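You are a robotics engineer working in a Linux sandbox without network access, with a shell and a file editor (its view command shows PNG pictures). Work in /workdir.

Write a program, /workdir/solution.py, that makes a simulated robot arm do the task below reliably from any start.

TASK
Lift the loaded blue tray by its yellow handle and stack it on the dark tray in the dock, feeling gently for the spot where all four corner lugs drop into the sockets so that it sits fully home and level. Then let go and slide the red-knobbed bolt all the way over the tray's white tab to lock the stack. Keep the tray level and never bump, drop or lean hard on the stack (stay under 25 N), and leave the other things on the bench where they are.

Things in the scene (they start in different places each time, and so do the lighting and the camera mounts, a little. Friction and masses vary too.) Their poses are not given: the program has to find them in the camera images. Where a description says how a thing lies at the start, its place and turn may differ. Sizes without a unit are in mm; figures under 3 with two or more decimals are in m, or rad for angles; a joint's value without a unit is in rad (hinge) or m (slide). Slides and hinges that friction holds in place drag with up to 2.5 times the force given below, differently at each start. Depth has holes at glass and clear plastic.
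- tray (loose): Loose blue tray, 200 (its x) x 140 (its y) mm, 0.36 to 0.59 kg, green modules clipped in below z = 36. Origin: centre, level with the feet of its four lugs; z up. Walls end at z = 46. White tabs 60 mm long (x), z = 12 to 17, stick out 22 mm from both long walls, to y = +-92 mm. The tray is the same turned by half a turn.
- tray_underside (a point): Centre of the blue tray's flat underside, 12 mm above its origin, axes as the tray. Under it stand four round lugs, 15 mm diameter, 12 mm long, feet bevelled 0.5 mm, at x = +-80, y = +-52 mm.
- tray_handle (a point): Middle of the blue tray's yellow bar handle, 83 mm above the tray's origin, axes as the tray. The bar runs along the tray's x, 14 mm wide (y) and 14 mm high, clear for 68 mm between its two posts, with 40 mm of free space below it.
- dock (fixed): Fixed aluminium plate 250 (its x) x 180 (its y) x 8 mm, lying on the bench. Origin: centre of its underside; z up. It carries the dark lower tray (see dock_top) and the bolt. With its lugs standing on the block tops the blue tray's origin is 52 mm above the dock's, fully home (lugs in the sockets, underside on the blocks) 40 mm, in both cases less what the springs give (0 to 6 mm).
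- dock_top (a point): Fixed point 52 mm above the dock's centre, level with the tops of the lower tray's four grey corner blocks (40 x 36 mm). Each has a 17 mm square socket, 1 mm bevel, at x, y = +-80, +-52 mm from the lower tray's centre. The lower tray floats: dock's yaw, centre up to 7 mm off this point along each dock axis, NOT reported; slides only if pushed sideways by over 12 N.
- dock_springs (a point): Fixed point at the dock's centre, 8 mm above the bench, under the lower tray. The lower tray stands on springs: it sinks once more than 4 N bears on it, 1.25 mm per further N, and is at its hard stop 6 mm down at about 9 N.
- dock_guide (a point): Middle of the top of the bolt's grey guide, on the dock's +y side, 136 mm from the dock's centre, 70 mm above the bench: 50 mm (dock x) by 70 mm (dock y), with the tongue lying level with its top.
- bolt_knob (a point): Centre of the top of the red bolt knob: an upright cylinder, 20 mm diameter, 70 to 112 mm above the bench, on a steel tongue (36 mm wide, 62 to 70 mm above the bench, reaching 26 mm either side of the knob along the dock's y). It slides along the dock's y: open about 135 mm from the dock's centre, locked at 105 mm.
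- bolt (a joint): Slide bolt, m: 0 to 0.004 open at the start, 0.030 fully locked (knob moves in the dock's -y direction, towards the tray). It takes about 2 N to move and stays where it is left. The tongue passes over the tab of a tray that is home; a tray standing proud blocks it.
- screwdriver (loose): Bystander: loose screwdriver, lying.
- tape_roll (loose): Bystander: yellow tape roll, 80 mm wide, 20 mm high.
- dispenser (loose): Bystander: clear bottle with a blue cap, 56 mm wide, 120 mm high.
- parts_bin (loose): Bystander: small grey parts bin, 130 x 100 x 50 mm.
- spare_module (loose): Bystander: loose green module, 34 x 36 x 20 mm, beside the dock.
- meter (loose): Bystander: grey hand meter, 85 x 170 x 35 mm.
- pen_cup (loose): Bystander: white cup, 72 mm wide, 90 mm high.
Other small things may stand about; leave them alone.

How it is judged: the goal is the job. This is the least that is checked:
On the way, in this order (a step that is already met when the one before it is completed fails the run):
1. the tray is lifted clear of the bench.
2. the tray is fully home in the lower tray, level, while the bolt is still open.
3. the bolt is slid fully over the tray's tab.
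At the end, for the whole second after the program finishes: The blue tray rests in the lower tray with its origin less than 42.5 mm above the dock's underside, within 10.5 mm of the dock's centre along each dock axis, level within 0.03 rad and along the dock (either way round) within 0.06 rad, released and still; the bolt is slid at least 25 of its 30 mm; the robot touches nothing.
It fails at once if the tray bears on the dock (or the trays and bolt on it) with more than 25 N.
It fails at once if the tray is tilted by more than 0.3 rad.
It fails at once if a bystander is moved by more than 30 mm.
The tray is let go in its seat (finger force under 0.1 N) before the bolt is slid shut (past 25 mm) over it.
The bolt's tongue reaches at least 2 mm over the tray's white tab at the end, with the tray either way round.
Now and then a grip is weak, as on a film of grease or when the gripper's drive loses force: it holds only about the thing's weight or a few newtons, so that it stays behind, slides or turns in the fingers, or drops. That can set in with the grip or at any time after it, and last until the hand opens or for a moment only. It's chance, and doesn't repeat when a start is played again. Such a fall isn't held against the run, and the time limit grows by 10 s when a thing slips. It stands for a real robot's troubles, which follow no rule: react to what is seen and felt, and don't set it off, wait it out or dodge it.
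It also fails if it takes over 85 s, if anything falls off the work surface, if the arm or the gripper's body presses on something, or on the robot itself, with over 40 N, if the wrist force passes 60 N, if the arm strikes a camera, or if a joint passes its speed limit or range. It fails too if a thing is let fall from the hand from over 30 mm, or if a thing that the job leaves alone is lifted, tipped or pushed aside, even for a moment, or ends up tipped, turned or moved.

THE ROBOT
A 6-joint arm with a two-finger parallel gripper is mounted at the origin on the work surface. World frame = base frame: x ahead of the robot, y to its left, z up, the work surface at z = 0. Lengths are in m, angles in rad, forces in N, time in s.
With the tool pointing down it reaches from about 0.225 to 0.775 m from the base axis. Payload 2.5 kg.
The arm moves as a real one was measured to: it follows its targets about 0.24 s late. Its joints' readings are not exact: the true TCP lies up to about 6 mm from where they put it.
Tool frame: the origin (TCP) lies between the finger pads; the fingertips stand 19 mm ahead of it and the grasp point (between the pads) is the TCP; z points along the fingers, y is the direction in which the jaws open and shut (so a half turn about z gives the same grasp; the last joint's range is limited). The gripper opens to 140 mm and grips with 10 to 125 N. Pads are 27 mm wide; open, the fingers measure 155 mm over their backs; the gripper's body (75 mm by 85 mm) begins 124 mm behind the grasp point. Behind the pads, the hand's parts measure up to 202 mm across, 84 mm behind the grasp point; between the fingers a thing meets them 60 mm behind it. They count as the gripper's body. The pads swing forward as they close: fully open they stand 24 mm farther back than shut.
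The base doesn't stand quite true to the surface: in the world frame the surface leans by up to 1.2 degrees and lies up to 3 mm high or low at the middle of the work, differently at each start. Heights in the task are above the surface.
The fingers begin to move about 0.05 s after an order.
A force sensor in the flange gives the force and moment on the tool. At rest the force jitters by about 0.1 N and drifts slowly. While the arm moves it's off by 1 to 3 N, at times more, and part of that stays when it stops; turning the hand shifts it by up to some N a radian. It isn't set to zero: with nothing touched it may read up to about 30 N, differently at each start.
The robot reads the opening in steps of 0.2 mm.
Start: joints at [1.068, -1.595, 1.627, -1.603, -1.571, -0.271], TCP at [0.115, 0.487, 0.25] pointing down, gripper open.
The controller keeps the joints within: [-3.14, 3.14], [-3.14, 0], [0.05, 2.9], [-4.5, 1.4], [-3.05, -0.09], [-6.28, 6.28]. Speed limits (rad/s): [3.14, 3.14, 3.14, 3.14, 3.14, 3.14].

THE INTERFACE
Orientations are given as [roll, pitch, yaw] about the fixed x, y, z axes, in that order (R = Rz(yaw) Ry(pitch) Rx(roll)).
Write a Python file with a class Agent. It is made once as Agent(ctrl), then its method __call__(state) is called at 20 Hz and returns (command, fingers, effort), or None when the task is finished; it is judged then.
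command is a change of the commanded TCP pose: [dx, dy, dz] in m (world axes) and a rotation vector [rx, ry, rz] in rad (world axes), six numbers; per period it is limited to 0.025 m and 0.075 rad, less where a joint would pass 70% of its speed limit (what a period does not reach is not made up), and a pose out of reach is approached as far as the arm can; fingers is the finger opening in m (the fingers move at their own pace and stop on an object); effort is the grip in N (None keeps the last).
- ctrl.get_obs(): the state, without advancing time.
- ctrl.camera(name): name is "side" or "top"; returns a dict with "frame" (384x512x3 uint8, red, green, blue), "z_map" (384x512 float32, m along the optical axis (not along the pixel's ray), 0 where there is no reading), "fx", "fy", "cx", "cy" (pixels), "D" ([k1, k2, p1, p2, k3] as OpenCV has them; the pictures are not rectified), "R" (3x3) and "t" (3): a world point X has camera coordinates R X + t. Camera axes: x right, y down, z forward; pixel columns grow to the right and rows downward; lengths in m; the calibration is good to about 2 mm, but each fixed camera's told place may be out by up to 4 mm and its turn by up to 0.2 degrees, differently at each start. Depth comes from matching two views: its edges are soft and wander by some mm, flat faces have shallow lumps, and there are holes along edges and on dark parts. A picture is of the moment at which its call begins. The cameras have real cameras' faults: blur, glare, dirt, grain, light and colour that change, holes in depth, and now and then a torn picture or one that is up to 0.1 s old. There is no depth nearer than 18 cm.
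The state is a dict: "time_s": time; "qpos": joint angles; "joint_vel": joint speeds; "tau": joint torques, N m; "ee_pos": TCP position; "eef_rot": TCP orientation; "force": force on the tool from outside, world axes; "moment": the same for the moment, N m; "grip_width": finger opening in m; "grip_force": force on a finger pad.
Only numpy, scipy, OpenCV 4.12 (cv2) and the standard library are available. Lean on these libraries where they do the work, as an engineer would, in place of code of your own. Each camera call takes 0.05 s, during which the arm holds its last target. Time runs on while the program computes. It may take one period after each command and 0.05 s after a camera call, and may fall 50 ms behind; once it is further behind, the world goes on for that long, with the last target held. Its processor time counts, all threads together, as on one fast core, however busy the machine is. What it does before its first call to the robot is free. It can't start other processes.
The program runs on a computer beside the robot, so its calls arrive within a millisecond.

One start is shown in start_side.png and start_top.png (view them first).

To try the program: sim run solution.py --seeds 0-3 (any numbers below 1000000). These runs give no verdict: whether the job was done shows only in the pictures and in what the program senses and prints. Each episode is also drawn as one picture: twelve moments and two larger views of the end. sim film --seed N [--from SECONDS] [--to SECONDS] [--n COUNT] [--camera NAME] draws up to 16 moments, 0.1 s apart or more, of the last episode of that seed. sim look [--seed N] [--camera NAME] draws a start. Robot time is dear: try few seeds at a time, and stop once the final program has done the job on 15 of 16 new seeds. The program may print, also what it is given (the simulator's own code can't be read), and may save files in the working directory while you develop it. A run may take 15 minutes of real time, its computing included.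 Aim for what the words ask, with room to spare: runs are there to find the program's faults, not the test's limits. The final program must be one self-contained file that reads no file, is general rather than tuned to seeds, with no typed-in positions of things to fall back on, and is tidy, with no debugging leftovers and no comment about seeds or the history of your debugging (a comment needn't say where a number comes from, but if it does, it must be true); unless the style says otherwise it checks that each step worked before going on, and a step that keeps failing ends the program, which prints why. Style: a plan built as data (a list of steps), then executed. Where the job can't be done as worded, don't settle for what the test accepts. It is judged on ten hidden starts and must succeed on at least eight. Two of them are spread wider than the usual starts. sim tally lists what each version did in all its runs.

View /workdir/start_side.png

View /workdir/start_top.png

```bash
cd /workdir; ls -la; sim --help; sim run --help; nproc; python3 -V
```

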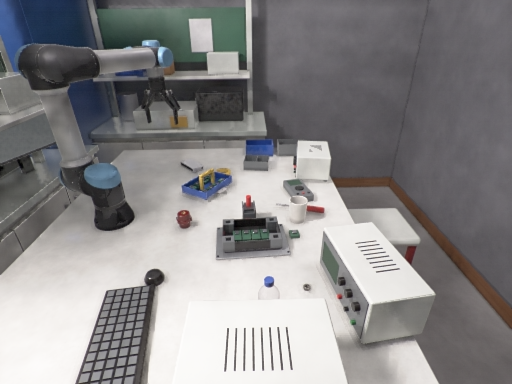

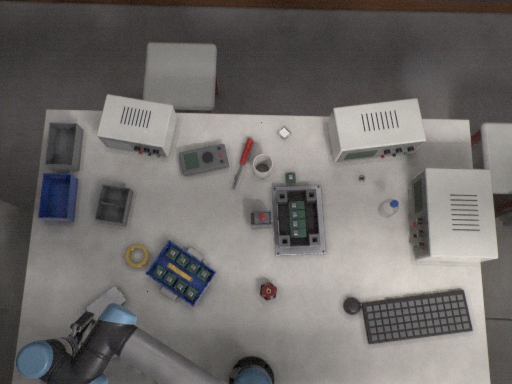

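```text
total 540
drwxr-xr-x  3 agent agent   4096 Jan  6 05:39 .
drwxr-xr-x 23 root  root    4096 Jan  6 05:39 ..
drwxr-xr-x  2 agent agent   4096 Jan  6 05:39 pics
-rw-r--r--  1 agent agent 224239 Jan  1  1970 start_side.png
-rw-r--r--  1 agent agent 313337 Jan  1  1970 start_top.png
usage: sim [-h] {run,look,film,tally} ...

positional arguments:
  {run,look,film,tally}

options:
  -h, --help            show this help message and exit
usage: sim run [-h] [--seeds SEEDS] [--film] program

positional arguments:
  program

options:
  -h, --help     show this help message and exit
  --seeds SEEDS
  --film
4
Python 3.13.15
```

```bash
cd /workdir; sim look --help; sim film --help; mkdir -p data; cat > grab.py <<'E'
import numpy as np, pickle, os, glob
class Agent:
    def __init__(s, ctrl):
        s.c=ctrl
    def __call__(s, st):
        d={'st':st,'top':[s.c.camera('top') for _ in range(5)],'side':[s.c.camera('side') for _ in range(5)]}
        n=len(glob.glob('/workdir/data/g*.pkl'))
        pickle.dump(d,open('/workdir/data/g%d_%d.pkl'%(n,os.getpid()),'wb'))
        print(n,st)
        for k in ('top','side'):
            print({a:b for a,b in d[k][0].items() if a not in('frame','z_map')})
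        return None
E
time sim run grab.py --seeds 0-7; ls data pics
```

```text
usage: sim look [-h] [--seed SEED] [--camera CAMERA]

options:
  -h, --help       show this help message and exit
  --seed SEED
  --camera CAMERA
usage: sim film [-h] [--seed SEED] [--from START] [--to STOP] [--n N]
                [--camera CAMERA]

options:
  -h, --help       show this help message and exit
  --seed SEED
  --from START
  --to STOP
  --n N
  --camera CAMERA
seed 0: ran (1.8 s)
  peaks (forces smoothed over 0.04 s; joint_speed as a share of its limit): {'wrist_N': 0.03, 'joint_speed': 0.0}
  printed:
    0 {'time_s': 0.0, 'qpos': array([ 1.0677  , -1.5945  ,  1.6272  , -1.6035  , -1.5708  , -0.271308]), 'joint_vel': array([ 0.00066078, -0.00038646, -0.00132801, -0.00056811, -0.00095939,
            0.00028289]), 'tau': array([ 1.86197229e-02, -2.31600821e+01, -2.36641415e+01, -2.60884367e+00,
           -5.23320918e-03,  1.54068057e-03]), 'ee_pos': array([0.11486048, 0.4866369 , 0.25019886]), 'eef_rot': array([ 3.14158813e+00, -2.55445470e-06,  1.33900800e+00]), 'force': array([ 2.94527907,  4.81158119, -8.00522422]), 'moment': array([ 0.12668113, -0.16970843, -0.05482981]), 'grip_force': 0.0, 'grip_width': 0.140008}
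    {'fx': 486.56000000000006, 'fy': 486.56000000000006, 'cx': 249.1, 'cy': 198.3, 'D': array([0.0151, 0.    , 0.    , 0.    , 0.    ]), 'R': array([[ 0.02057432, -0.9997608 , -0.00741893],
           [-0.97907548, -0.01864489, -0.20264147],
           [ 0.20245467,  0.0114329 , -0.97922489]]), 't': array([0.01549702, 0.58116435, 1.63268361])}
    {'fx': 313.44800000000004, 'fy': 313.03200000000004, 'cx': 255.484, 'cy': 190.44400000000002, 'D': array([-0.05131,  0.06301, -0.00028,  0.00131, -0.0217 ]), 'R': array([[ 0.99888491, -0.04553399, -0.01247376],
           [-0.03232821, -0.46713205, -0.88359636],
           [ 0.03440677,  0.88301433, -0.46808319]]), 't': array([-0.57581934,  0.11350935,  1.25704861])}
seed 1: ran (1.8 s)
  peaks (forces smoothed over 0.04 s; joint_speed as a share of its limit): {'wrist_N': 0.02, 'joint_speed': 0.0}
  printed:
    3 {'time_s': 0.0, 'qpos': array([ 1.0677  , -1.5945  ,  1.6272  , -1.6035  , -1.5708  , -0.271296]), 'joint_vel': array([-9.47279130e-05,  2.86649463e-04, -2.13004293e-03,  8.17680880e-04,
            1.21185090e-03,  9.84518931e-04]), 'tau': array([-4.73458546e-01, -2.23661276e+01, -2.37118834e+01, -2.64412197e+00,
           -1.65850911e-02,  3.61052778e-03]), 'ee_pos': array([0.11486048, 0.4866369 , 0.25019886]), 'eef_rot': array([ 3.14158813e+00, -2.55450898e-06,  1.33899600e+00]), 'force': array([ 0.48189892, -5.19252096, -2.08059232]), 'moment': array([-0.05173919,  0.01868755, -0.0489934 ]), 'grip_force': 0.0, 'grip_width': 0.140008}
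    {'fx': 486.56000000000006, 'fy': 486.56000000000006, 'cx': 249.1, 'cy': 198.3, 'D': array([0.0151, 0.    , 0.    , 0.    , 0.    ]), 'R': array([[-0.08049202, -0.99675282,  0.00220428],
           [-0.97823371,  0.0785718 , -0.19205539],
           [ 0.19125856, -0.01761523, -0.98138161]]), 't': array([0.06617803, 0.58490791, 1.62070477])}
    {'fx': 313.44800000000004, 'fy': 313.03200000000004, 'cx': 255.484, 'cy': 190.44400000000002, 'D': array([-0.05131,  0.06301, -0.00028,  0.00131, -0.0217 ]), 'R': array([[ 9.99649757e-01, -1.31386446e-02, -2.29725606e-02],
           [-2.64487957e-02, -4.66229730e-01, -8.84268229e-01],
           [ 9.07595236e-04,  8.84566117e-01, -4.66413938e-01]]), 't': array([-0.56131069,  0.12125344,  1.27327228])}
seed 2: ran (1.8 s)
  peaks (forces smoothed over 0.04 s; joint_speed as a share of its limit): {'wrist_N': 0.02, 'joint_speed': 0.0}
  printed:
    1 {'time_s': 0.0, 'qpos': array([ 1.0677  , -1.5945  ,  1.6272  , -1.6035  , -1.5708  , -0.271296]), 'joint_vel': array([-0.00051787, -0.00068893,  0.0003352 ,  0.00077518,  0.00053857,
           -0.00053992]), 'tau': array([ 1.33884771e-01, -2.33514470e+01, -2.36521145e+01, -2.60055939e+00,
           -1.17265187e-03, -2.73900573e-03]), 'ee_pos': array([0.11486048, 0.4866369 , 0.25019886]), 'eef_rot': array([ 3.14158813e+00, -2.55450898e-06,  1.33899600e+00]), 'force': array([-0.22780346, -1.48084486, -7.0310069 ]), 'moment': array([ 0.04802038,  0.1006833 , -0.02201803]), 'grip_force': 0.0, 'grip_width': 0.140008}
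    {'fx': 486.56000000000006, 'fy': 486.56000000000006, 'cx': 249.1, 'cy': 198.3, 'D': array([0.0151, 0.    , 0.    , 0.    , 0.    ]), 'R': array([[ 0.10286438, -0.99460528, -0.01338879],
           [-0.97298492, -0.09781324, -0.20912415],
           [ 0.20668639,  0.03453851, -0.97779744]]), 't': array([-0.00543227,  0.57714535,  1.60945982])}
    {'fx': 313.44800000000004, 'fy': 313.03200000000004, 'cx': 255.484, 'cy': 190.44400000000002, 'D': array([-0.05131,  0.06301, -0.00028,  0.00131, -0.0217 ]), 'R': array([[ 0.99936348, -0.02475787,  0.0256842 ],
           [ 0.01178217, -0.45050412, -0.8926966 ],
           [ 0.0336721 ,  0.892431  , -0.44992567]]), 't': array([-0.57757431,  0.11384704,  1.24908846])}
seed 3: ran (1.8 s)
  peaks (forces smoothed over 0.04 s; joint_speed as a share of its limit): {'wrist_N': 0.02, 'joint_speed': 0.0}
  printed:
    2 {'time_s': 0.0, 'qpos': array([ 1.0677  , -1.5945  ,  1.6272  , -1.6035  , -1.5708  , -0.271296]), 'joint_vel': array([-0.00081209,  0.00073625,  0.00010617,  0.00072316, -0.00058155,
           -0.00059533]), 'tau': array([ 5.61427611e-01, -2.33929678e+01, -2.36475587e+01, -2.59395297e+00,
            3.54638692e-02, -5.43629401e-04]), 'ee_pos': array([0.11486048, 0.4866369 , 0.25019886]), 'eef_rot': array([ 3.14158813e+00, -2.55450898e-06,  1.33899600e+00]), 'force': array([2.4551828 , 0.3952194 , 1.02051642]), 'moment': array([ 0.00837867, -0.03451685, -0.01342296]), 'grip_force': 0.0, 'grip_width': 0.140008}
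    {'fx': 486.56000000000006, 'fy': 486.56000000000006, 'cx': 249.1, 'cy': 198.3, 'D': array([0.0151, 0.    , 0.    , 0.    , 0.    ]), 'R': array([[ 0.01473782, -0.99986663, -0.00703708],
           [-0.98085734, -0.01309023, -0.19428722],
           [ 0.19416919,  0.00976574, -0.98091944]]), 't': array([0.01412913, 0.56031117, 1.64319958])}
    {'fx': 313.44800000000004, 'fy': 313.03200000000004, 'cx': 255.484, 'cy': 190.44400000000002, 'D': array([-0.05131,  0.06301, -0.00028,  0.00131, -0.0217 ]), 'R': array([[ 0.99948374, -0.00802188,  0.03111127],
           [ 0.0237141 , -0.46913811, -0.88280636],
           [ 0.02167725,  0.88308838, -0.46870568]]), 't': array([-0.56862822,  0.07961571,  1.24974471])}
seed 4: ran (1.8 s)
  peaks (forces smoothed over 0.04 s; joint_speed as a share of its limit): {'wrist_N': 0.02, 'joint_speed': 0.0}
  printed:
    6 {'time_s': 0.0, 'qpos': array([ 1.0677  , -1.5945  ,  1.6272  , -1.6035  , -1.5708  , -0.271296]), 'joint_vel': array([-1.80633973e-04,  3.90023008e-04, -3.28798843e-04, -7.32610788e-04,
           -5.07983043e-04, -2.58634876e-05]), 'tau': array([-3.48135342e-01, -2.23836911e+01, -2.37149315e+01, -2.64273518e+00,
           -1.38254547e-02, -2.05178328e-03]), 'ee_pos': array([0.11486048, 0.4866369 , 0.25019886]), 'eef_rot': array([ 3.14158813e+00, -2.55450898e-06,  1.33899600e+00]), 'force': array([-6.56980152, -0.91798997, -1.775447  ]), 'moment': array([-0.00782026,  0.2054962 , -0.06877561]), 'grip_force': 0.0, 'grip_width': 0.140008}
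    {'fx': 486.56000000000006, 'fy': 486.56000000000006, 'cx': 249.1, 'cy': 198.3, 'D': array([0.0151, 0.    , 0.    , 0.    , 0.    ]), 'R': array([[-0.02779728, -0.99961171, -0.00193333],
           [-0.98102809,  0.02765162, -0.19188348],
           [ 0.19186244, -0.00343719, -0.98141581]]), 't': array([0.03489808, 0.60176939, 1.64385706])}
    {'fx': 313.44800000000004, 'fy': 313.03200000000004, 'cx': 255.484, 'cy': 190.44400000000002, 'D': array([-0.05131,  0.06301, -0.00028,  0.00131, -0.0217 ]), 'R': array([[ 0.9973827 , -0.06664257, -0.02804491],
           [-0.05689291, -0.48399457, -0.87321959],
           [ 0.04462001,  0.87252967, -0.4865193 ]]), 't': array([-0.58655017,  0.12036327,  1.24059173])}
seed 5: ran (1.8 s)
  peaks (forces smoothed over 0.04 s; joint_speed as a share of its limit): {'wrist_N': 0.02, 'joint_speed': 0.0}
  printed:
    4 {'time_s': 0.0, 'qpos': array([ 1.0677  , -1.5945  ,  1.6272  , -1.6035  , -1.5708  , -0.271308]), 'joint_vel': array([ 5.33679946e-04,  1.48111566e-03, -2.16309396e-04, -2.00007670e-03,
            1.09686526e-03,  9.90960065e-06]), 'tau': array([ 3.67399377e-02, -2.34028254e+01, -2.36532350e+01, -2.59528598e+00,
           -1.50826700e-02,  1.76926090e-03]), 'ee_pos': array([0.11486048, 0.4866369 , 0.25019886]), 'eef_rot': array([ 3.14158813e+00, -2.55445470e-06,  1.33900800e+00]), 'force': array([ 0.74776907, -5.53084144, -1.20918734]), 'moment': array([-0.32599181, -0.09432601,  0.22311829]), 'grip_force': 0.0, 'grip_width': 0.140008}
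    {'fx': 486.56000000000006, 'fy': 486.56000000000006, 'cx': 249.1, 'cy': 198.3, 'D': array([0.0151, 0.    , 0.    , 0.    , 0.    ]), 'R': array([[-0.00551885, -0.99989577, -0.01334121],
           [-0.98049162,  0.00803219, -0.19639669],
           [ 0.19648338,  0.01199706, -0.98043376]]), 't': array([0.02108358, 0.5775114 , 1.64665693])}
    {'fx': 313.44800000000004, 'fy': 313.03200000000004, 'cx': 255.484, 'cy': 190.44400000000002, 'D': array([-0.05131,  0.06301, -0.00028,  0.00131, -0.0217 ]), 'R': array([[ 0.99969897, -0.0201845 , -0.01394797],
           [-0.0215903 , -0.45369547, -0.89089521],
           [ 0.01165414,  0.89092817, -0.45399469]]), 't': array([-0.55538386,  0.12645307,  1.27532336])}
seed 6: ran (1.8 s)
  peaks (forces smoothed over 0.04 s; joint_speed as a share of its limit): {'wrist_N': 0.02, 'joint_speed': 0.0}
  printed:
    5 {'time_s': 0.0, 'qpos': array([ 1.0677  , -1.5945  ,  1.6272  , -1.6035  , -1.5708  , -0.271296]), 'joint_vel': array([-4.65691208e-04,  1.46274507e-03,  7.09911166e-04, -1.40356041e-03,
            4.96351961e-04,  6.04102421e-05]), 'tau': array([-3.96305695e-01, -2.25933323e+01, -2.37008291e+01, -2.62969037e+00,
           -1.73427979e-02,  1.74148942e-03]), 'ee_pos': array([0.11486048, 0.4866369 , 0.25019886]), 'eef_rot': array([ 3.14158813e+00, -2.55450898e-06,  1.33899600e+00]), 'force': array([-2.16098194,  6.67254444,  0.67256407]), 'moment': array([0.17849118, 0.04502592, 0.08562645]), 'grip_force': 0.0, 'grip_width': 0.140008}
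    {'fx': 486.56000000000006, 'fy': 486.56000000000006, 'cx': 249.1, 'cy': 198.3, 'D': array([0.0151, 0.    , 0.    , 0.    , 0.    ]), 'R': array([[-0.00901904, -0.99995738,  0.00197477],
           [-0.97909207,  0.00842947, -0.20324285],
           [ 0.20321754, -0.00376654, -0.97912637]]), 't': array([0.02386517, 0.59928236, 1.61356986])}
    {'fx': 313.44800000000004, 'fy': 313.03200000000004, 'cx': 255.484, 'cy': 190.44400000000002, 'D': array([-0.05131,  0.06301, -0.00028,  0.00131, -0.0217 ]), 'R': array([[ 0.99922456, -0.03683896, -0.01389822],
           [-0.02954601, -0.46823999, -0.88310721],
           [ 0.02602505,  0.88283306, -0.46896534]]), 't': array([-0.5764348 ,  0.11805671,  1.23475754])}
seed 7: ran (1.8 s)
  peaks (forces smoothed over 0.04 s; joint_speed as a share of its limit): {'wrist_N': 0.04, 'joint_speed': 0.0}
  printed:
    7 {'time_s': 0.0, 'qpos': array([ 1.0677  , -1.5945  ,  1.6272  , -1.6035  , -1.5708  , -0.271308]), 'joint_vel': array([-3.27119071e-04,  3.43596471e-05,  1.50491639e-04,  4.53210008e-04,
            1.19735877e-03, -7.81155413e-04]), 'tau': array([ 3.04560027e-01, -2.35587124e+01, -2.36406906e+01, -2.58199354e+00,
            3.49298382e-03, -5.31403736e-03]), 'ee_pos': array([0.11486048, 0.4866369 , 0.25019886]), 'eef_rot': array([ 3.14158813e+00, -2.55445470e-06,  1.33900800e+00]), 'force': array([ 1.45548085, -4.6356968 ,  0.41230222]), 'moment': array([-0.09672198, -0.03264646,  0.00660588]), 'grip_force': 0.0, 'grip_width': 0.140008}
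    {'fx': 486.56000000000006, 'fy': 486.56000000000006, 'cx': 249.1, 'cy': 198.3, 'D': array([0.0151, 0.    , 0.    , 0.    , 0.    ]), 'R': array([[ 0.08430494, -0.99640319, -0.00856548],
           [-0.97081405, -0.08019684, -0.22602774],
           [ 0.22452784,  0.02737075, -0.97408321]]), 't': array([-0.00373269,  0.58758585,  1.6121776 ])}
    {'fx': 313.44800000000004, 'fy': 313.03200000000004, 'cx': 255.484, 'cy': 190.44400000000002, 'D': array([-0.05131,  0.06301, -0.00028,  0.00131, -0.0217 ]), 'R': array([[ 0.99882413, -0.0451569 , -0.01764097],
           [-0.03641499, -0.45859626, -0.88789831],
           [ 0.03200465,  0.88749666, -0.4597014 ]]), 't': array([-0.55916087,  0.10935088,  1.26022244])}
8 run
data:
g0_882.pkl
g1_884.pkl
g2_886.pkl
g3_883.pkl
g4_3298.pkl
g5_3301.pkl
g6_3295.pkl
g7_3304.pkl

pics:

real	0m30.929s
user	0m0.032s
sys	0m0.004s
```

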